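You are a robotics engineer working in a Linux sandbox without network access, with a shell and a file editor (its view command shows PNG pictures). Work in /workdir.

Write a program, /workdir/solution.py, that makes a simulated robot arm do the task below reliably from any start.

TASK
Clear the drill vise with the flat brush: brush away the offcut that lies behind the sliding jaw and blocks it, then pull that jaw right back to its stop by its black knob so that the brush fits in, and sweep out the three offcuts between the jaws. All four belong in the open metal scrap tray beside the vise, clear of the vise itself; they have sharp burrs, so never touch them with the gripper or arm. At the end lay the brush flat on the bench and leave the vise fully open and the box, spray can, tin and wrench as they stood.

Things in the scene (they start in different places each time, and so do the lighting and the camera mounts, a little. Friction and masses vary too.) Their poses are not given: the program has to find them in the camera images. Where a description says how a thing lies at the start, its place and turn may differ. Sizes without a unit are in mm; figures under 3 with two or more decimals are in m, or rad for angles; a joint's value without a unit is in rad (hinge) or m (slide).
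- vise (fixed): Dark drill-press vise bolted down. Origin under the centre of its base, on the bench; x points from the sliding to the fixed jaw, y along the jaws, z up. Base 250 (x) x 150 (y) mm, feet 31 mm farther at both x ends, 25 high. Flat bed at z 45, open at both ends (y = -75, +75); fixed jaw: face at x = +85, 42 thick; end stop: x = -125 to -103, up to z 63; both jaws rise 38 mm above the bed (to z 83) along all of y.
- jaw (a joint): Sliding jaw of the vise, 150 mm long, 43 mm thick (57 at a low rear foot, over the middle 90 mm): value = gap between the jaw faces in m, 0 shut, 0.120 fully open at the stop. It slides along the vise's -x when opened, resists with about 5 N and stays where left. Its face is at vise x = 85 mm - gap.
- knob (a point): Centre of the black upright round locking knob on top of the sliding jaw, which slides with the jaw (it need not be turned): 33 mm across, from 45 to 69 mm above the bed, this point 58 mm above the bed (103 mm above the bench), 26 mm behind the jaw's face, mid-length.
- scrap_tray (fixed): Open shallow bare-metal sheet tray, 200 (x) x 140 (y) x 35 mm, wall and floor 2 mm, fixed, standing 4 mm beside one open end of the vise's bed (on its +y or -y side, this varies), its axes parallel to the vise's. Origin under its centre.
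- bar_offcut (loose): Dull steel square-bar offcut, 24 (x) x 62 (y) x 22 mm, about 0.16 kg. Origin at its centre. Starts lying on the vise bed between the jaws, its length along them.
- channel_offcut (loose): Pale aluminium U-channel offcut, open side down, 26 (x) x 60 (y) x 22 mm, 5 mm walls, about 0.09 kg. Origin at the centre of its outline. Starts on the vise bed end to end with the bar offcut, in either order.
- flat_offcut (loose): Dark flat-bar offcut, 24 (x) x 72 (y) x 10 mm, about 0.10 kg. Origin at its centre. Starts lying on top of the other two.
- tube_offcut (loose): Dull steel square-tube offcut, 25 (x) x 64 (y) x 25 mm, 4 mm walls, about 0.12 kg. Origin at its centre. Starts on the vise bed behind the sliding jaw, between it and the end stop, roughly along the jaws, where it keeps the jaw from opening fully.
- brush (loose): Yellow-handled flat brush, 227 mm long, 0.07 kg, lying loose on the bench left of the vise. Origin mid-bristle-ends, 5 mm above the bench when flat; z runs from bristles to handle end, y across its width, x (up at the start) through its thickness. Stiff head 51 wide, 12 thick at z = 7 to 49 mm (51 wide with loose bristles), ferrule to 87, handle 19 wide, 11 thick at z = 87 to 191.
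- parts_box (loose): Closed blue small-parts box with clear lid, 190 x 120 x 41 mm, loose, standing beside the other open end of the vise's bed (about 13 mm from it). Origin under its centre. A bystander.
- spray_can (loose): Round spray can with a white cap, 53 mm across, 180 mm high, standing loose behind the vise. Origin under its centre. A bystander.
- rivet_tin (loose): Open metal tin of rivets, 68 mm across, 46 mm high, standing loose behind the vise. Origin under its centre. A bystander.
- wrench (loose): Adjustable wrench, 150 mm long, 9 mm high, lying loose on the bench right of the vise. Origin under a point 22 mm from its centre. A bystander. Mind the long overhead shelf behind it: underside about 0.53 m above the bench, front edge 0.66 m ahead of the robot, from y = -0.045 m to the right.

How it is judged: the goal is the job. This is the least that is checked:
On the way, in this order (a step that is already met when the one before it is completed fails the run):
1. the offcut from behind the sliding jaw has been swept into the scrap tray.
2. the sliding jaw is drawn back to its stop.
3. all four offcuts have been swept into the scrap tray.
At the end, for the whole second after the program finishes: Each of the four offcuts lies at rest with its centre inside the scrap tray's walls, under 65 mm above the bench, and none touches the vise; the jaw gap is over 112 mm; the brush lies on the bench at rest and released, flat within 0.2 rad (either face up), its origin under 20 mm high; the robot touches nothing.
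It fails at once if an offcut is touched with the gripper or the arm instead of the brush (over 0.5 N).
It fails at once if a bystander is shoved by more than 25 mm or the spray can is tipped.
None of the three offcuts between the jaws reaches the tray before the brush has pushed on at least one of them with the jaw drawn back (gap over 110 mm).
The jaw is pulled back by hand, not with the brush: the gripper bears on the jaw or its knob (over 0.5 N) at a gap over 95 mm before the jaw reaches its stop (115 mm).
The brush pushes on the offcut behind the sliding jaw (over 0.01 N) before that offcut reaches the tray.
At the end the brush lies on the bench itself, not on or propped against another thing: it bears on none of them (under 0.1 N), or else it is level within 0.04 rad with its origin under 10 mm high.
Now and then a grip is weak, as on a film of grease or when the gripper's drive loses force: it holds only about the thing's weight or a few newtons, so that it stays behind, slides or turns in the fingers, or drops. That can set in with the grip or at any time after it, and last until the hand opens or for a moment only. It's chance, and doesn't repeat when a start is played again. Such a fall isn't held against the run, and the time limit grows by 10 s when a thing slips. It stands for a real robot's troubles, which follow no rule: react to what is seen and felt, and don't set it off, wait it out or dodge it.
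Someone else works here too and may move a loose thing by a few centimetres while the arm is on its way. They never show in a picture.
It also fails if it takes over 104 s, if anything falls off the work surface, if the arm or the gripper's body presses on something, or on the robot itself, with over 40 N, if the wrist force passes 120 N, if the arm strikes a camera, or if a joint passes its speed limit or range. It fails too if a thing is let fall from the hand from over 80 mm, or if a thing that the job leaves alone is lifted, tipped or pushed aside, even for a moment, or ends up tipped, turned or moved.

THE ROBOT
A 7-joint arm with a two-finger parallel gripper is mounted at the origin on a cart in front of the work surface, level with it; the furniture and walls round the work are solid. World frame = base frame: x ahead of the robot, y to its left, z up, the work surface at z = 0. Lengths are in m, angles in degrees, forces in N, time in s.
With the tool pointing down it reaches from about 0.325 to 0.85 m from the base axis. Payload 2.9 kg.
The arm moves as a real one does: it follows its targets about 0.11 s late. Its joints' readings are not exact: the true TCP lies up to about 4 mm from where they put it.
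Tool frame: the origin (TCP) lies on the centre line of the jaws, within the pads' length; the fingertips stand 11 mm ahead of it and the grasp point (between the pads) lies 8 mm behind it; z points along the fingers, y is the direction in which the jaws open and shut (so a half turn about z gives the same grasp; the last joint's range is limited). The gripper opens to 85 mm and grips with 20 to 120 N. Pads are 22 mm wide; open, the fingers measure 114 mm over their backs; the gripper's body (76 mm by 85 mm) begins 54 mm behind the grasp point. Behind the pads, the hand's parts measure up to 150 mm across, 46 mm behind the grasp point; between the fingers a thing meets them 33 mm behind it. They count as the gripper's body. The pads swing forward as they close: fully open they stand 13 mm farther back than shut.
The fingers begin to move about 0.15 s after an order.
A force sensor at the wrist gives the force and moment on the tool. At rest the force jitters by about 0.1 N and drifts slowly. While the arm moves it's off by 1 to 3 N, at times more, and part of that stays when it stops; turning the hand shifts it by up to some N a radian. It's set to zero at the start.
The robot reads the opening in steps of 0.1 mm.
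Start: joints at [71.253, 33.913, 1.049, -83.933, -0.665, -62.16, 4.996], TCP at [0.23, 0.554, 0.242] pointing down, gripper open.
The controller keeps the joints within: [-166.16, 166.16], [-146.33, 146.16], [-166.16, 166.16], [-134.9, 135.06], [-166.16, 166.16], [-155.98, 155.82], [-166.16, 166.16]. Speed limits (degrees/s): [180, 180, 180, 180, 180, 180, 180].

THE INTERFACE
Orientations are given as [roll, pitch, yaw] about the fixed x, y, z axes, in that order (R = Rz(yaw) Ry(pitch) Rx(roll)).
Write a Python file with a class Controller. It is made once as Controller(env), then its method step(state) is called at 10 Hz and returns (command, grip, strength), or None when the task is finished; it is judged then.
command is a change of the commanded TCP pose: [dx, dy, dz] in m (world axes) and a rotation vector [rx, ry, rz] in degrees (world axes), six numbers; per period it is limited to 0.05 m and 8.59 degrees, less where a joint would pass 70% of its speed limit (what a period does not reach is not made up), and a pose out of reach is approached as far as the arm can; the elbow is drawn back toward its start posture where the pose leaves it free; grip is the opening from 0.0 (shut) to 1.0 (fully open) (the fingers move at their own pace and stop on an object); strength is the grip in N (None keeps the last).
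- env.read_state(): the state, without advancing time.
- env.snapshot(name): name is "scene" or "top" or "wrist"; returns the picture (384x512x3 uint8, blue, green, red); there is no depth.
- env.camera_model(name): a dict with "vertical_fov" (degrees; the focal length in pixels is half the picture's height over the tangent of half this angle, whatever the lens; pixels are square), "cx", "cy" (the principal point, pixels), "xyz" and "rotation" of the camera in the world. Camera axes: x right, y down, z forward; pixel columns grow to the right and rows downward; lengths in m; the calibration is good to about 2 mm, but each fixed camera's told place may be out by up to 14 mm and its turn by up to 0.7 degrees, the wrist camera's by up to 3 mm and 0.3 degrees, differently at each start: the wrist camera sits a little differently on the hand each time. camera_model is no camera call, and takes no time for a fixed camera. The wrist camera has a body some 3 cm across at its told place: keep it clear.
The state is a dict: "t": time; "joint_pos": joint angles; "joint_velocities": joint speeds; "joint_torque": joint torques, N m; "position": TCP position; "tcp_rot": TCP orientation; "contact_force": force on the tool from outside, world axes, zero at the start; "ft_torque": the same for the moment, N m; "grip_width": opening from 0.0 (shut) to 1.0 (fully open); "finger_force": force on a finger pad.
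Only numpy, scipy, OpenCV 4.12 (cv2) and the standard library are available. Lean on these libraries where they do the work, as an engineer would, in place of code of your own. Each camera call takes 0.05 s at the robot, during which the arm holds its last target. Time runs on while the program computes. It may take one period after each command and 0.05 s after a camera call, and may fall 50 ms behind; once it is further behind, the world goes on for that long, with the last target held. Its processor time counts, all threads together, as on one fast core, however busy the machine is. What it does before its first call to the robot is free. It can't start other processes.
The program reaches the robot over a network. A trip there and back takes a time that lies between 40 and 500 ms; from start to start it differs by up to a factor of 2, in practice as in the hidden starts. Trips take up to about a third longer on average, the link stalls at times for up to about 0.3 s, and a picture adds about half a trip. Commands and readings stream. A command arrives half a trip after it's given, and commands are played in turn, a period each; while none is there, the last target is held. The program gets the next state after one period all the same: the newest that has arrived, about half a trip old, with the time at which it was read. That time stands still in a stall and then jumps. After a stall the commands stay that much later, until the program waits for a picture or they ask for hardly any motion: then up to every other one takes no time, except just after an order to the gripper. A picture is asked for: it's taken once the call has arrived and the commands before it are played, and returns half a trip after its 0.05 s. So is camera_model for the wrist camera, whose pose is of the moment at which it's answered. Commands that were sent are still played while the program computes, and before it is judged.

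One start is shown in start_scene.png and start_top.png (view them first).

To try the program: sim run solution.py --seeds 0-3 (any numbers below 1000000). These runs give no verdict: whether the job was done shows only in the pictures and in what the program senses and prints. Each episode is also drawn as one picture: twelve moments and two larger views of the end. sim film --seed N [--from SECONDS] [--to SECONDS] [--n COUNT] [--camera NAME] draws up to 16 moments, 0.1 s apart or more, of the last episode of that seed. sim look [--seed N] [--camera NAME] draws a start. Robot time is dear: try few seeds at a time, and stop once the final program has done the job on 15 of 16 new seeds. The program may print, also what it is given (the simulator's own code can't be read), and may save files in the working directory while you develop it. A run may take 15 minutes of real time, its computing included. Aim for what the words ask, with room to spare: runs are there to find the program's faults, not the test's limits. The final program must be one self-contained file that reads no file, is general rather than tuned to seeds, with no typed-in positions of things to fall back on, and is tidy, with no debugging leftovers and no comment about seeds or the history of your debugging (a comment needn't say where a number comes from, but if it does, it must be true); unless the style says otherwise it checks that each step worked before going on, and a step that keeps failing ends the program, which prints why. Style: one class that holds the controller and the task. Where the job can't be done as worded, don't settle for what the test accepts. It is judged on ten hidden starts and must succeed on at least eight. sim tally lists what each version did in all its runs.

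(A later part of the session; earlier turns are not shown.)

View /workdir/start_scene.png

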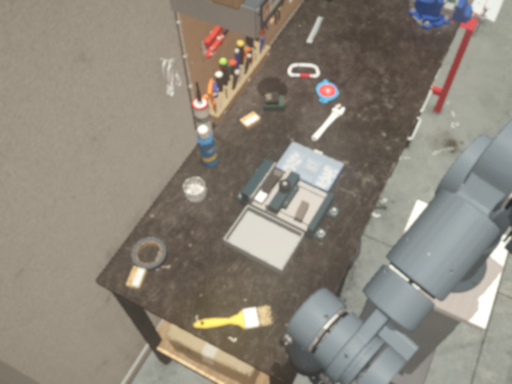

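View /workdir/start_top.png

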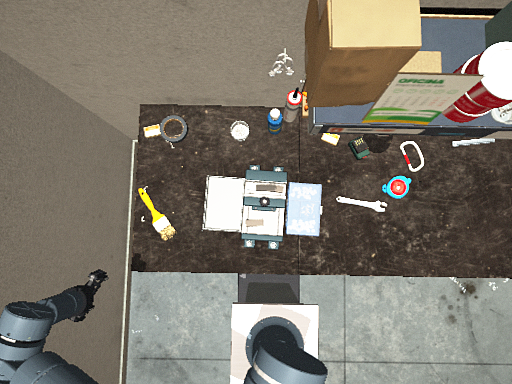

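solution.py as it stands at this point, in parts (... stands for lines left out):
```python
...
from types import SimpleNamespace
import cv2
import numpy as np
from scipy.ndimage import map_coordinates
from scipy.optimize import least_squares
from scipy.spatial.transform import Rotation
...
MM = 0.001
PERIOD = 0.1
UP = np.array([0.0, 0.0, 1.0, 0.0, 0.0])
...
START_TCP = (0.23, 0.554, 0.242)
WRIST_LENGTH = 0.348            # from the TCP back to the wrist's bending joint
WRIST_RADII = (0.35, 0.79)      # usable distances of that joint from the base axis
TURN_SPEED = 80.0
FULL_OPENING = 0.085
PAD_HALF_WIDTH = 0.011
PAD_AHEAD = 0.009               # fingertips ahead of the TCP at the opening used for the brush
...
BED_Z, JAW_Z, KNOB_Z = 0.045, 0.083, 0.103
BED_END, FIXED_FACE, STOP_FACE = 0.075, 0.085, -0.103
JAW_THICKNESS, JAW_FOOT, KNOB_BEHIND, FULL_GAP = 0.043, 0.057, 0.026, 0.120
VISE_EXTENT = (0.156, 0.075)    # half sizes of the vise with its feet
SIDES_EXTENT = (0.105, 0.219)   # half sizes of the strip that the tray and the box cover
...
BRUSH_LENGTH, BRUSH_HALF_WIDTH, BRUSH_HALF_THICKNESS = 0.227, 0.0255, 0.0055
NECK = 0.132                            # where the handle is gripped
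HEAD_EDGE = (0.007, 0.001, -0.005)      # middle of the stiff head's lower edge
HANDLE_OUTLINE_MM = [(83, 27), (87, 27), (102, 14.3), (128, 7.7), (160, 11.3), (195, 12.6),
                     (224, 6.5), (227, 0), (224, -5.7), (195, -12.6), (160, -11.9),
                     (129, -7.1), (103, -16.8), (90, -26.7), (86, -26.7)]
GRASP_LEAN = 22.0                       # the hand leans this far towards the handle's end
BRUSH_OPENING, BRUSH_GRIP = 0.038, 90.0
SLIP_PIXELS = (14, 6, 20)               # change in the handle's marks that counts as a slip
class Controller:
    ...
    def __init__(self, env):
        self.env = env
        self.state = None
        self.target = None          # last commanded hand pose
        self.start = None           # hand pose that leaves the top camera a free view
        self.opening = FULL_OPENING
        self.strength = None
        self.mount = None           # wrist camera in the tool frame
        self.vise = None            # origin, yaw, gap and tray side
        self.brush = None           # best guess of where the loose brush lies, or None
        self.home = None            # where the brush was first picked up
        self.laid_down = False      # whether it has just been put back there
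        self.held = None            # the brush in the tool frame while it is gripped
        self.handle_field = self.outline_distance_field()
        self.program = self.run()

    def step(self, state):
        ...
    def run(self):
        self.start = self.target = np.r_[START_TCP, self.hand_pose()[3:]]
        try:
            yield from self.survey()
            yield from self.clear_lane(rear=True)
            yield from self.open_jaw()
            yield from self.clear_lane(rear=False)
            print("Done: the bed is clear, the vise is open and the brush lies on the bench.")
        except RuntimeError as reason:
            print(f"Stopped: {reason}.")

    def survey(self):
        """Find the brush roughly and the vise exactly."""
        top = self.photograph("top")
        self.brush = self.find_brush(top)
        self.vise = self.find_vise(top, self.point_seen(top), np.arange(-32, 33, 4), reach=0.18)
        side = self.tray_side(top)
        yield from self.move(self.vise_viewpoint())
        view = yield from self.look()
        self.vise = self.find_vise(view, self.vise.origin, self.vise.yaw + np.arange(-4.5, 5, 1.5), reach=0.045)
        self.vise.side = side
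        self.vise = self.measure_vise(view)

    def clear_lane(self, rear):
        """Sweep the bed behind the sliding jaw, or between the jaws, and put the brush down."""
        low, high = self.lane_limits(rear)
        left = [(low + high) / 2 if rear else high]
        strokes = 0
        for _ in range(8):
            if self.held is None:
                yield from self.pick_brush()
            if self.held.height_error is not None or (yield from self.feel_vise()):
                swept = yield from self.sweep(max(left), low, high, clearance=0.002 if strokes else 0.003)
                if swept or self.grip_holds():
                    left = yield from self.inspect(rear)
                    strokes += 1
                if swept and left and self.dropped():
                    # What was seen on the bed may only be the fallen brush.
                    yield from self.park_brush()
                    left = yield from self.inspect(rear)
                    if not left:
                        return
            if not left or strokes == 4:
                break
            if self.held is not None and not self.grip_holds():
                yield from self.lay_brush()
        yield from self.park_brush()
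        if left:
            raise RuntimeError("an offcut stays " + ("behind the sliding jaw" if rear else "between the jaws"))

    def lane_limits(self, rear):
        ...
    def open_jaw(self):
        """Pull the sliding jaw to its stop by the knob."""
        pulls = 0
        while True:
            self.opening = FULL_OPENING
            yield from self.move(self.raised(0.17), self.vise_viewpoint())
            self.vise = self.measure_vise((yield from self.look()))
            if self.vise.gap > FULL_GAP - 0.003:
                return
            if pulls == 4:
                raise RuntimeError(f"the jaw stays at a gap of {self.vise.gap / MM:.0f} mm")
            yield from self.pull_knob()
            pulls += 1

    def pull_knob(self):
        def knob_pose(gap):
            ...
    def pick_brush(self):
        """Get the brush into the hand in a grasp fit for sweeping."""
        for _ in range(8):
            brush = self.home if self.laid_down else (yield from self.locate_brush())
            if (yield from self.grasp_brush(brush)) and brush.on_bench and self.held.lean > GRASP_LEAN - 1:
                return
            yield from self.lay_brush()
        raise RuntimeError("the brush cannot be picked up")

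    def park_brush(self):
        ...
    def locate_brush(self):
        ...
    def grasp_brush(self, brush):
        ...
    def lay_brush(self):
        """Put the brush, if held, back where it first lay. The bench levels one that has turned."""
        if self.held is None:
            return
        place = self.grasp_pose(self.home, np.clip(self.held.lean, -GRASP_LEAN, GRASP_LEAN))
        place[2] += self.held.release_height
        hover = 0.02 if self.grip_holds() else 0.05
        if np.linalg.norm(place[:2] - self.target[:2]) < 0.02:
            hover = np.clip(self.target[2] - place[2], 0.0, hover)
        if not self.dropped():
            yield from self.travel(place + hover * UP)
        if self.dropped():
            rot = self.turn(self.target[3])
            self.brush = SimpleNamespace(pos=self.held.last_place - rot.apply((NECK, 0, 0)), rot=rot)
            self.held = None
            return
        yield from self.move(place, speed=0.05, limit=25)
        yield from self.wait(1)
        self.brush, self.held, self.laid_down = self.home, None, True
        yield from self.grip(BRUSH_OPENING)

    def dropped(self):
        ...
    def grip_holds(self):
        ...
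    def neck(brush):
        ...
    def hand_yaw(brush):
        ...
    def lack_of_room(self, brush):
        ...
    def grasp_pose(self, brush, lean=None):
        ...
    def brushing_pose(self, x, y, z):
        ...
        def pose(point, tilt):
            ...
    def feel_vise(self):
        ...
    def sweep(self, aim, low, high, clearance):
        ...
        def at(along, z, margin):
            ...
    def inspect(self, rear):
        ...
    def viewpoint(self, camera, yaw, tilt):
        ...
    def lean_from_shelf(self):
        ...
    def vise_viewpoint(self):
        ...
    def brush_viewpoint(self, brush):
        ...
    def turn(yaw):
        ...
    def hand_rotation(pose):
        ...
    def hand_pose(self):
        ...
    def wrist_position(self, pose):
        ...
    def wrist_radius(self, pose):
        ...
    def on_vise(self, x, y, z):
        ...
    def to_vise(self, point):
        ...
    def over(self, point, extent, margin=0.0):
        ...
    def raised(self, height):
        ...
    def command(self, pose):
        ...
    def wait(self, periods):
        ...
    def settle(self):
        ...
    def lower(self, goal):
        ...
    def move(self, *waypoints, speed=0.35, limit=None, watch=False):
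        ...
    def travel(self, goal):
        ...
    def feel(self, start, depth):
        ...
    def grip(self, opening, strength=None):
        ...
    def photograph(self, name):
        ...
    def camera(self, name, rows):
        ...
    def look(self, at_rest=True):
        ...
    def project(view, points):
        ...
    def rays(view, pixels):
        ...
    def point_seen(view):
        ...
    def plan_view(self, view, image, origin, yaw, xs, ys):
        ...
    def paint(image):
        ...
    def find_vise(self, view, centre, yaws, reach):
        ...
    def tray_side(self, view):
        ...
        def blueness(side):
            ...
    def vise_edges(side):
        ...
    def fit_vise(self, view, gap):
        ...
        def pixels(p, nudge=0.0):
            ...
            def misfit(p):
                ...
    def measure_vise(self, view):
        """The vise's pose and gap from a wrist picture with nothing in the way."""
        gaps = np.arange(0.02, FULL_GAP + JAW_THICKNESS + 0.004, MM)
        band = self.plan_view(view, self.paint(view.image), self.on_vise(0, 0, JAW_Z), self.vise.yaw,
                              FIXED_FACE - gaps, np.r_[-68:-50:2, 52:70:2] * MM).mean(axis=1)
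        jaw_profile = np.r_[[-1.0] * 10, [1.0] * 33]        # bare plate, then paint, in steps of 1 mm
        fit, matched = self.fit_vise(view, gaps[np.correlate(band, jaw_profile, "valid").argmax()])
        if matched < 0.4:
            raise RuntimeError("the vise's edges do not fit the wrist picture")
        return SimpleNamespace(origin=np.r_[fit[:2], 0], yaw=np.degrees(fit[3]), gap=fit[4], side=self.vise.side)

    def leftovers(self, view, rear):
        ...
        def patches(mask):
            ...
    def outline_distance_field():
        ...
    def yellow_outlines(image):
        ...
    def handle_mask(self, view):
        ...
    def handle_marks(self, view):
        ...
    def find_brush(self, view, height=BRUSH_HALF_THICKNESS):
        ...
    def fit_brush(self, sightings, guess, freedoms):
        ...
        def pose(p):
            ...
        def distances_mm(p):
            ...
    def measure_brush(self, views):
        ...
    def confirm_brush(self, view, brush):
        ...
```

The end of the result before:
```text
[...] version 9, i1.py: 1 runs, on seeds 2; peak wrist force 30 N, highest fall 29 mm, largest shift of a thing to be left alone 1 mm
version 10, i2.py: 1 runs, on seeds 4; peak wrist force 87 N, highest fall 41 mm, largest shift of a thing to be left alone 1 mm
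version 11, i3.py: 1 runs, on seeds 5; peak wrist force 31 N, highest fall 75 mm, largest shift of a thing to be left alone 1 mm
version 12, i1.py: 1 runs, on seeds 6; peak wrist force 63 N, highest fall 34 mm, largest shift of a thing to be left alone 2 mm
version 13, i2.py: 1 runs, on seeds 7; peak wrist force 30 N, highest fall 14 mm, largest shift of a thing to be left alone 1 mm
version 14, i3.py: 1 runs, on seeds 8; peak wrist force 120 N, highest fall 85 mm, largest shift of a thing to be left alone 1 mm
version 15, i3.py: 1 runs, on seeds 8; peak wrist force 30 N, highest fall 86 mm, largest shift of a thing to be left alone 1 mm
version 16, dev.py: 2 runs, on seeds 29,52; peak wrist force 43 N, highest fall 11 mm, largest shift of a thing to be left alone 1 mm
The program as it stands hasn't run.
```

```bash
cd /workdir && sed -n 277,610p solution.py
```

```text
    def grip_holds(self):
        """False if the brush has been dropped or seen to shift, or while the fingers' force is weak."""
        return not (self.held.slipped or self.dropped() or self.state["finger_force"] < 0.4 * BRUSH_GRIP)

    @staticmethod
    def neck(brush):
        return brush.pos + brush.rot.apply((NECK, 0, 0))

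    @staticmethod
    def hand_yaw(brush):
        """The handle's heading, taken within the range that the last joint allows."""
        return (brush.rot.as_euler("ZYX", degrees=True)[0] + 150) % 360 - 150

    def lack_of_room(self, brush):
        """How much room a finger lacks between a brush on the bench and the vise, tray or box.

        Also returns the level direction, across the handle, that leads away from them.
        """
        wanted = 0.045
        for distance in np.arange(0.01, wanted, 0.002) if brush.on_bench else ():
            for side in (1, -1):
                beside = self.neck(brush) + brush.rot.apply([(along, side * distance, 0) for along in (-0.015, 0.025)])
                if any(self.over(point, SIDES_EXTENT) or self.over(point, VISE_EXTENT) for point in beside):
                    return wanted - distance, brush.rot.apply((0, -side, 0))
        return 0.0, np.zeros(3)

    def grasp_pose(self, brush, lean=None):
        """Hand pose at the brush's neck, the pads' lowest corners level with its underside.

        A brush that has fallen on the vise, or too near the robot, is gripped from straight above.
        """
        neck, yaw = self.neck(brush), self.hand_yaw(brush)
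        if lean is None:
            cramped = (self.over(neck, VISE_EXTENT, 0.04)
                       or self.wrist_radius(np.r_[neck, yaw, -GRASP_LEAN]) < WRIST_RADII[0])
            at_home = self.home is None or np.linalg.norm(brush.pos - self.home.pos) < 0.06
            lean = GRASP_LEAN if brush.on_bench and (at_home or not cramped) else 0.0
        angle = np.radians(abs(lean))
        pad_drop = PAD_AHEAD * np.cos(angle) + PAD_HALF_WIDTH * np.sin(angle)
        return np.r_[neck, yaw, -lean] + (pad_drop - BRUSH_HALF_THICKNESS) * UP

    # -------------------------------------------------------------- sweeping

    def brushing_pose(self, x, y, z):
        """Hand pose that puts the lower edge of the brush head at (x, y, z) on the vise.

        The wrist always leans to the left, away from the shelf, and as far as
        its reach allows, which makes the brush stand steeply.
        """
        edge = self.held.pos + self.held.rot.apply(HEAD_EDGE)

        def pose(point, tilt):
            result = np.r_[point, self.vise.yaw - 90, tilt]
            result[:3] -= self.hand_rotation(result).apply(edge)
            return result

        farthest = self.on_vise(0.055, 0.125, BED_Z)
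        for tilt in np.arange(46.0, 25.0, -2.0):
            if self.wrist_radius(pose(farthest, tilt)) < WRIST_RADII[1]:
                break
        return pose(self.on_vise(x, y, z + (self.held.height_error or 0.0)), tilt)

    def feel_vise(self):
        """Touch the sliding jaw's top with the brush to learn how high the brush really is."""
        level = self.brushing_pose(FIXED_FACE - self.vise.gap - JAW_THICKNESS / 2, -self.vise.side * 0.055, JAW_Z)
        arrived = yield from self.move(self.raised(0.15), level + 0.06 * UP, level + 0.012 * UP, watch=True)
        yield from self.look(at_rest=arrived)
        if not (arrived and self.grip_holds()):
            return False
        contact = yield from self.feel(level + 0.004 * UP, 0.014)
        if contact is None:
            self.held.slipped = True
            return False
        self.held.height_error = contact - level[2]
        return True

    def sweep(self, aim, low, high, clearance):
        """One stroke from over the box to over the tray, as near `aim` as the lane's walls allow.

        False if it was cut short.
        """
        def at(along, z, margin):
            room = min(BRUSH_HALF_WIDTH + margin, (high - low) / 2)
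            return self.brushing_pose(np.clip(aim, low + room, high - room), self.vise.side * along, z)

        # The stroke begins with a ramp, as the arm sags for a moment when its joints
        # reverse, and keeps well off the walls until the brush is past their ends.
        z, above = BED_Z + clearance, JAW_Z + 0.016
        start = at(-BED_END - 0.06, z + 0.012, 0.013)
        stroke = (at(-BED_END - 0.015, z, 0.013), at(-BED_END + 0.02, z, 0.013),
                  at(-0.02, z, 0.007), at(BED_END + 0.035, z, 0.007))
        overhead = start + (above - z - 0.012) * UP
        swept = ((yield from self.move(self.raised(overhead[2]), overhead, start, speed=0.2, watch=True))
                 and (yield from self.move(*stroke, speed=0.09, limit=10, watch=True)))
        yield from self.wait(1)
        yield from self.move(self.raised(overhead[2] + 0.035), speed=0.2)
        return swept

    def inspect(self, rear):
        """Look at a lane past the brush's handle; return the vise x of each offcut still in it."""
        camera = self.on_vise(0.025 if rear else -0.085, 0.035 + 0.02 * self.vise.side, 0.37)
        yield from self.move(self.viewpoint(camera, self.vise.yaw - 90, 15))
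        return self.leftovers((yield from self.look()), rear)

    # ------------------------------------------------------------ viewpoints

    def viewpoint(self, camera, yaw, tilt):
        """Hand pose that puts the wrist camera at a given place."""
        pose = np.r_[camera, yaw, tilt]
        pose[:3] -= self.hand_rotation(pose).apply(self.mount.pos)
        return pose

    def lean_from_shelf(self):
        """Tilt that keeps the wrist in front of the shelf when the vise stands far out."""
        return np.interp(self.vise.origin[0], (0.50, 0.60), (0.0, 15.0))

    def vise_viewpoint(self):
        tilt = self.lean_from_shelf()
        return self.viewpoint(self.on_vise(0.025 - 0.0053 * tilt, 0, 0.39), self.vise.yaw, tilt)

    def brush_viewpoint(self, brush):
        """From above the brush; but from the vise's viewpoint if it lies on or behind the vise."""
        handle = brush.pos + brush.rot.apply((0.15, 0, 0))
        x, y, _ = self.to_vise(handle)
        if x > -SIDES_EXTENT[0] and y < SIDES_EXTENT[1] or x > VISE_EXTENT[0]:
            return self.vise_viewpoint()
        yaw = np.clip(self.hand_yaw(brush), -100, 170)
        return self.viewpoint(np.r_[handle[:2], 0.29] + self.turn(yaw).apply((0.05, 0, 0)), yaw, -5)

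    # -------------------------------------------------------------- geometry

    @staticmethod
    def turn(yaw):
        return Rotation.from_euler("z", yaw, degrees=True)

    @staticmethod
    def hand_rotation(pose):
        return Rotation.from_euler("ZXY", (pose[3], 180, pose[4]), degrees=True)

    def hand_pose(self):
        """The hand pose as last read."""
        rot = Rotation.from_euler("xyz", self.state["tcp_rot"], degrees=True)
        yaw, pitch, _ = (rot * self.hand_rotation(np.zeros(5))).as_euler("ZYX", degrees=True)
        if self.target is not None:
            yaw += 360 * round((self.target[3] - yaw) / 360)
        return np.r_[self.state["position"], yaw, -pitch]

    def wrist_position(self, pose):
        return pose[:3] - self.hand_rotation(pose).apply((0, 0, WRIST_LENGTH))

    def wrist_radius(self, pose):
        return np.hypot(*self.wrist_position(pose)[:2])

    def on_vise(self, x, y, z):
        return self.vise.origin + self.turn(self.vise.yaw).apply((x, y, z))

    def to_vise(self, point):
        return self.turn(-self.vise.yaw).apply(point - self.vise.origin)

    def over(self, point, extent, margin=0.0):
        """Whether a point lies over a rectangle centred on the vise."""
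        return bool(np.all(abs(self.to_vise(point)[:2]) < np.add(extent, margin)))

    def raised(self, height):
        """The current target, lifted to at least this height."""
        return self.target + max(0.0, height - self.target[2]) * UP

    # ---------------------------------------------------------------- motion

    def command(self, pose):
        rotation = self.hand_rotation(pose) * self.hand_rotation(self.target).inv()
        change = np.r_[pose[:3] - self.target[:3], rotation.as_rotvec(degrees=True)]
        self.target = pose
        return change, self.opening / FULL_OPENING, self.strength

    def wait(self, periods):
        for _ in range(periods):
            yield self.command(self.target)

    def settle(self):
        """Wait until the arm has all but stopped; if it stays off its target, go on from where it is."""
        for _ in range(15):
            yield self.command(self.target)
            error = np.linalg.norm(self.state["position"] - self.target[:3])
            if error < 0.006 and np.abs(self.state["joint_velocities"]).max() < 3.0:
                return
        if error > 0.006:
            self.target = self.hand_pose()

    def lower(self, goal):
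        """Go down slowly and wait until the hand is really there. False if it met something."""
        rest = self.state["contact_force"][2]
        free = yield from self.move(goal, speed=0.035, limit=6)
        for waited in range(10):
            if not free or self.state["contact_force"][2] - rest > 6.0:
                yield self.command(self.raised(self.state["position"][2] + 0.003))
                return False
            if waited > 1 and abs(self.state["position"][2] - self.target[2]) < MM:
                break
            yield self.command(self.target)
        return True

    def move(self, *waypoints, speed=0.35, limit=None, watch=False):
        """Follow the waypoints with rounded corners.

        Returns False early if the force changes by more than `limit` newtons
        or, with `watch`, if the grip on the brush fails.
        """
        path = [self.target]
        for goal in waypoints:
            last = path[-1]
            distance = max(np.linalg.norm(goal[:3] - last[:3]),
                           np.linalg.norm(self.wrist_position(goal) - self.wrist_position(last)) / 1.2)
            duration = max(distance / speed, np.linalg.norm(goal[3:] - last[3:]) / TURN_SPEED)
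            path.extend(np.linspace(last, goal, int(np.ceil(duration / PERIOD)) + 1)[1:])
        kernel = np.array([1, 2, 3, 2, 1]) / 9 if speed > 0.1 else np.ones(2) / 2
        pad = len(kernel) - 1
        path = np.array([path[0]] * (pad - 1) + path + [path[-1]] * pad)
        rest = np.array(self.state["contact_force"])
        for i in range(len(path) - pad):
            if limit is not None and np.linalg.norm(self.state["contact_force"] - rest) > limit:
                yield self.command(kernel @ path[max(i - 4, 0):][:pad + 1])
                return False
            if watch and not self.grip_holds():
                return False
            yield self.command(kernel @ path[i:i + pad + 1])
        return True

    def travel(self, goal):
        """Move to a pose; if it is not close by, pass high over whatever stands between."""
        if np.linalg.norm(goal[:2] - self.target[:2]) < 0.1 and abs(goal[3] - self.target[3]) < 45:
            yield from self.move(goal)
            return
        carrying_across = self.held is not None and self.to_vise(self.target[:3])[1] < SIDES_EXTENT[1] + 0.05
        yield from self.move(self.raised(0.24 if carrying_across else 0.17),
                             goal + max(0.0, 0.15 - goal[2]) * UP, goal)

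    def feel(self, start, depth):
        """Creep down from `start` and back off; return the TCP height at the touch, or None."""
        rest = self.state["contact_force"][2]
        heights = np.r_[np.arange(self.target[2], start[2], -0.003)[1:],
                        np.arange(start[2], start[2] - depth, -0.0008), [start[2] - depth] * 6]
        for height in heights:
            yield self.command(np.r_[start[:2], height, start[3:]])
            if self.state["contact_force"][2] - rest > 3.0:
                break
        else:
            return None
        contact = self.state["position"][2]
        yield self.command(np.r_[start[:2], contact + 0.008, start[3:]])
        return contact

    def grip(self, opening, strength=None):
        """Move the fingers and wait until they have arrived or stopped on something."""
        self.opening, self.strength = opening, strength or self.strength
        before = last = self.state["grip_width"]
        for _ in range(15):
            yield self.command(self.target)
            width = self.state["grip_width"]
            arrived = opening > 0 and abs(width * FULL_OPENING - opening) < 0.006
            if arrived or (abs(width - before) > 0.15 and abs(width - last) < 0.01):
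                return
            last = width

    # --------------------------------------------------------------- cameras

    def photograph(self, name):
        """A picture with its camera: pos and rot in the world, focal length and centre in pixels."""
        image = self.env.snapshot(name)
        self.state = self.env.read_state()
        tcp = np.array(self.state["position"])
        tool = Rotation.from_euler("xyz", self.state["tcp_rot"], degrees=True)
        if self.mount is None:
            self.mount = self.camera("wrist", len(image))
            self.mount.pos = tool.inv().apply(self.mount.pos - tcp)
            self.mount.rot = tool.inv() * self.mount.rot
        if name == "wrist":
            return SimpleNamespace(image=image, pos=tcp + tool.apply(self.mount.pos), rot=tool * self.mount.rot,
                                   focal=self.mount.focal, centre=self.mount.centre)
        return SimpleNamespace(image=image, **vars(self.camera(name, len(image))))

    def camera(self, name, rows):
        model = self.env.camera_model(name)
        return SimpleNamespace(pos=np.array(model["xyz"]), centre=np.array([model["cx"], model["cy"]]),
                               rot=Rotation.from_euler("xyz", model["rotation"], degrees=True),
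                               focal=rows / 2 / np.tan(np.radians(model["vertical_fov"] / 2)))

    def look(self, at_rest=True):
        """Take a wrist picture, and note if it shows that the held brush has shifted."""
        if at_rest:
            yield from self.settle()
        view = self.photograph("wrist")
        if self.held is not None and np.any(abs(self.handle_marks(view) - self.held.marks) > SLIP_PIXELS):
            self.held.slipped = True
        return view

    @staticmethod
    def project(view, points):
        local = (points - view.pos) @ view.rot.as_matrix()
        return local[..., :2] / local[..., 2:] * view.focal + view.centre

    @staticmethod
    def rays(view, pixels):
        return view.rot.apply(np.c_[(pixels - view.centre) / view.focal, np.ones(len(pixels))])

    @staticmethod
    def point_seen(view):
        """Where the camera's axis meets the bench."""
        axis = view.rot.apply((0, 0, 1))
        return view.pos - axis * view.pos[2] / axis[2]

    def plan_view(self, view, image, origin, yaw, xs, ys):
        """Resample an image on a level grid at `origin`: rows run along xs and columns along ys."""
        x, y = np.meshgrid(xs, ys, indexing="ij")
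        points = np.dstack([x, y, np.zeros_like(x)]) @ self.turn(yaw).as_matrix().T + origin
        return cv2.remap(image, self.project(view, points).astype(np.float32), None, cv2.INTER_LINEAR)

    # -------------------------------------------------------- seeing the vise

    @staticmethod
    def paint(image):
        """How much each pixel looks like the vise's blue-green paint, from 0 to 1."""
        blue, green, red = cv2.split(cv2.GaussianBlur(image.astype(np.float32), (0, 0), 0.7))
        tint = (green - red) / (green + red + 10)
        tint = np.clip((tint - np.median(tint) - 0.02) / 0.1, 0, 1)
        return tint * (blue < 1.35 * green) * (red < 165)

    def find_vise(self, view, centre, yaws, reach):
        """Rough vise pose: match its painted jaws and end stop amid the bright bed, tray and box."""
        step, halves = 0.004, (40, 58)
        x, y = np.meshgrid(*(np.arange(-half, half + 1) * step for half in halves), indexing="ij")
        painted = (abs(y) < BED_END) & ((abs(x - 0.108) < 0.019) | (abs(x + 0.114) < 0.011) | (abs(x - 0.012) < 0.016))
        bright = (abs(x) < 0.098) & (abs(y) < 0.208) & ~painted
        template = np.dstack([painted, 0.5 * bright]).astype(np.float32)
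```

```bash
cd /workdir && cp solution.py backup_v16.py && python3 - <<'E'
s=open('solution.py').read()
def rep(a,b):
    global s
    assert s.count(a)==1,(a,s.count(a))
    s=s.replace(a,b)
rep('''            print("Done: the bed is clear, the vise is open and the brush lies on the bench.")
        except RuntimeError as reason:
            print(f"Stopped: {reason}.")
''','''            self.report("Done: the bed is clear, the vise is open and the brush lies on the bench")
        except RuntimeError as reason:
            self.report(f"Stopped: {reason}")

    def report(self, message):
        print(f"[{self.state['t']:5.1f} s] {message}.")
''')
rep('''        side = self.tray_side(top)
        yield from self.move(self.vise_viewpoint())
        view = yield from self.look()
        self.vise = self.find_vise(view, self.vise.origin, self.vise.yaw + np.arange(-4.5, 5, 1.5), reach=0.045)
        self.vise.side = side
        self.vise = self.measure_vise(view)
''','''        self.vise.side = self.tray_side(top)
        yield from self.observe_vise(roughly_known=True)

    def observe_vise(self, roughly_known=False):
        """Measure the vise's pose and gap with the wrist camera."""
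        self.opening = FULL_OPENING
        for sideways in (0.0, 0.03, -0.02):
            yield from self.move(self.raised(0.17), self.vise_viewpoint() + (0, sideways, 0, 0, 0))
            view = yield from self.look()
            if roughly_known:
                nearer = self.find_vise(view, self.vise.origin, self.vise.yaw + np.arange(-4.5, 5, 1.5), reach=0.045)
                self.vise.origin, self.vise.yaw = nearer.origin, nearer.yaw
            measured = self.measure_vise(view)
            if measured is not None:
                self.vise = measured
                return
        raise RuntimeError("the vise's edges do not fit the wrist pictures")
''')
rep('''            self.opening = FULL_OPENING
            yield from self.move(self.raised(0.17), self.vise_viewpoint())
            self.vise = self.measure_vise((yield from self.look()))
            if self.vise.gap > FULL_GAP - 0.003:
                return
''','''            yield from self.observe_vise()
            if self.vise.gap > FULL_GAP - 0.003:
                self.report(f"The jaw is at its stop, with a gap of {self.vise.gap / MM:.0f} mm")
                return
''')
rep('''        """The vise's pose and gap from a wrist picture with nothing in the way."""''',
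    '''        """The vise's pose and gap from a wrist picture with nothing in the way; None if they do not fit."""''')
rep('''            raise RuntimeError("the vise's edges do not fit the wrist picture")
        return SimpleNamespace(origin=np.r_[fit[:2], 0]''','''            return None
        return SimpleNamespace(origin=np.r_[fit[:2], 0]''')
rep('''        left = [(low + high) / 2 if rear else high]
''','''        lane = "behind the sliding jaw" if rear else "between the jaws"
        left = [(low + high) / 2 if rear else high]
''')
rep('''                    strokes += 1
''','''                    strokes += 1
                    self.report(f"Offcuts seen {lane} after stroke {strokes}: {len(left)}")
''')
rep('''            if self.held is not None and not self.grip_holds():
                yield from self.lay_brush()
''','''            if self.held is not None and not self.grip_holds():
                self.report("The brush has slipped; taking a new grip")
                yield from self.lay_brush()
''')
rep('''            raise RuntimeError("an offcut stays " + ("behind the sliding jaw" if rear else "between the jaws"))''',
'''            raise RuntimeError(f"the bed {lane} could not be cleared")''')
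rep('''                return
            yield from self.lay_brush()
        raise RuntimeError("the brush cannot be picked up")''','''                return
            self.report("The brush is not in the hand as needed; trying again")
            yield from self.lay_brush()
        raise RuntimeError("the brush cannot be picked up")''')
rep('''        if self.dropped():
            rot = self.turn(self.target[3])''','''        if self.dropped():
            self.report("The brush has been dropped; looking for it")
            rot = self.turn(self.target[3])''')
rep('self.feel(level + 0.004 * UP, 0.014)','self.feel(level + 0.005 * UP, 0.017)')
open('solution.py','w').write(s)
E
awk 'length>118{print FILENAME": "FNR": "length}' solution.py; python3 -m pyflakes solution.py 2>/dev/null; sim run solution.py --seeds 100-103
```

```text
solution.py: 316: 119
solution.py: 626: 119
seed 100: ran (60.89 s, 0.15 s of it while the program computed)
  peaks (forces smoothed over 0.04 s; joint_speed as a share of its limit): {'wrist_N': 53.85, 'joint_speed': 0.4}
  printed:
    [ 22.9 s] Offcuts seen behind the sliding jaw after stroke 1: 0.
    [ 35.9 s] The jaw is at its stop, with a gap of 120 mm.
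    [ 54.6 s] Offcuts seen between the jaws after stroke 1: 0.
    [ 59.5 s] Done: the bed is clear, the vise is open and the brush lies on the bench.
seed 101: ran (61.38 s, 0.33 s of it while the program computed)
  peaks (forces smoothed over 0.04 s; joint_speed as a share of its limit): {'wrist_N': 41.32, 'joint_speed': 0.49}
  printed:
    [ 23.7 s] Offcuts seen behind the sliding jaw after stroke 1: 0.
    [ 36.9 s] The jaw is at its stop, with a gap of 119 mm.
    [ 55.3 s] Offcuts seen between the jaws after stroke 1: 0.
    [ 60.0 s] Done: the bed is clear, the vise is open and the brush lies on the bench.
seed 102: ran (64.15 s, 0.23 s of it while the program computed)
  peaks (forces smoothed over 0.04 s; joint_speed as a share of its limit): {'wrist_N': 37.03, 'joint_speed': 0.46}; upsets: ['brush was moved 26 mm at 1.3 s']
  printed:
    [ 10.0 s] The brush is not in the hand as needed; trying again.
    [ 27.5 s] Offcuts seen behind the sliding jaw after stroke 1: 0.
    [ 40.3 s] The jaw is at its stop, with a gap of 120 mm.
    [ 58.2 s] Offcuts seen between the jaws after stroke 1: 0.
    [ 62.8 s] Done: the bed is clear, the vise is open and the brush lies on the bench.
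seed 103: ran (64.99 s, 0.21 s of it while the program computed)
  peaks (forces smoothed over 0.04 s; joint_speed as a share of its limit): {'wrist_N': 41.95, 'joint_speed': 0.51}; upsets: ['brush was moved 18 mm at 1.4 s']
  printed:
    [ 22.8 s] Offcuts seen behind the sliding jaw after stroke 1: 0.
    [ 35.2 s] The jaw is at its stop, with a gap of 120 mm.
    [ 40.4 s] The brush has slipped; taking a new grip.
    [ 59.3 s] Offcuts seen between the jaws after stroke 1: 0.
    [ 63.6 s] Done: the bed is clear, the vise is open and the brush lies on the bench.
seed 100 drawn, picture: /workdir/pics/film_31_100.png
seed 101 drawn, picture: /workdir/pics/film_31_101.png
seed 102 drawn, picture: /workdir/pics/film_31_102.png
seed 103 drawn, picture: /workdir/pics/film_31_103.png
4 run
```

View /workdir/pics/film_31_100.png

```bash
cd /workdir && python3 -c "
import cv2;print(cv2.imread('pics/film_31_100.png').shape)"; sim tally | tail -2; sim film --help
```

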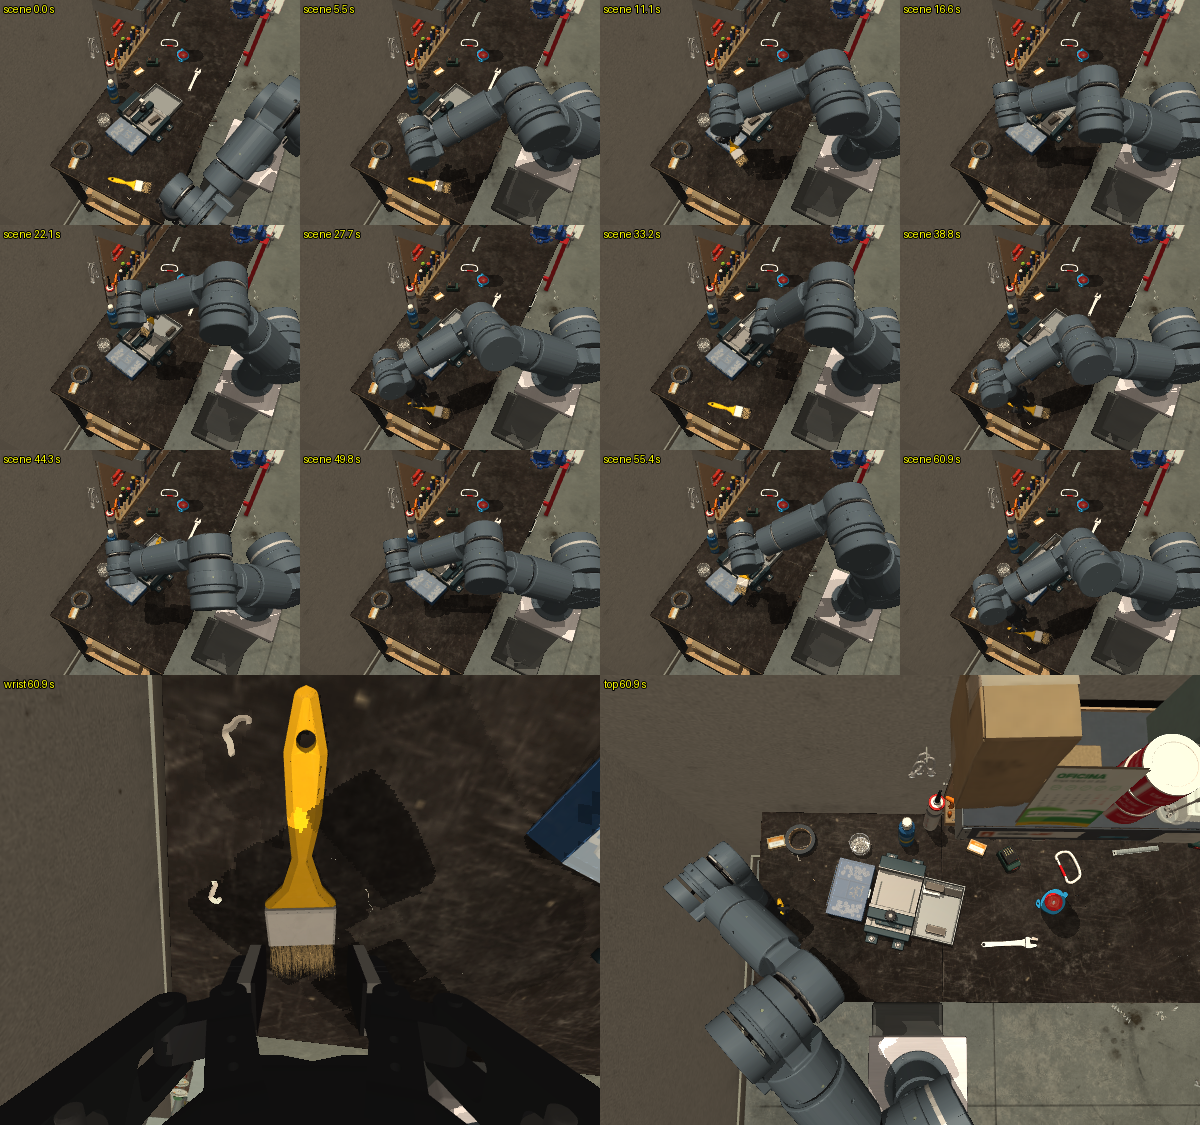

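```text
(1125, 1200, 3)
version 16, dev.py: 2 runs, on seeds 29,52; peak wrist force 43 N, highest fall 11 mm, largest shift of a thing to be left alone 1 mm
version 17, solution.py as it stands: 4 runs, on seeds 100-103; peak wrist force 54 N, highest fall 12 mm, largest shift of a thing to be left alone 1 mm
usage: sim film [-h] [--seed SEED] [--from START] [--to STOP] [--n N]
                [--camera CAMERA]

options:
  -h, --help       show this help message and exit
  --seed SEED
  --from START
  --to STOP
  --n N
  --camera CAMERA
```

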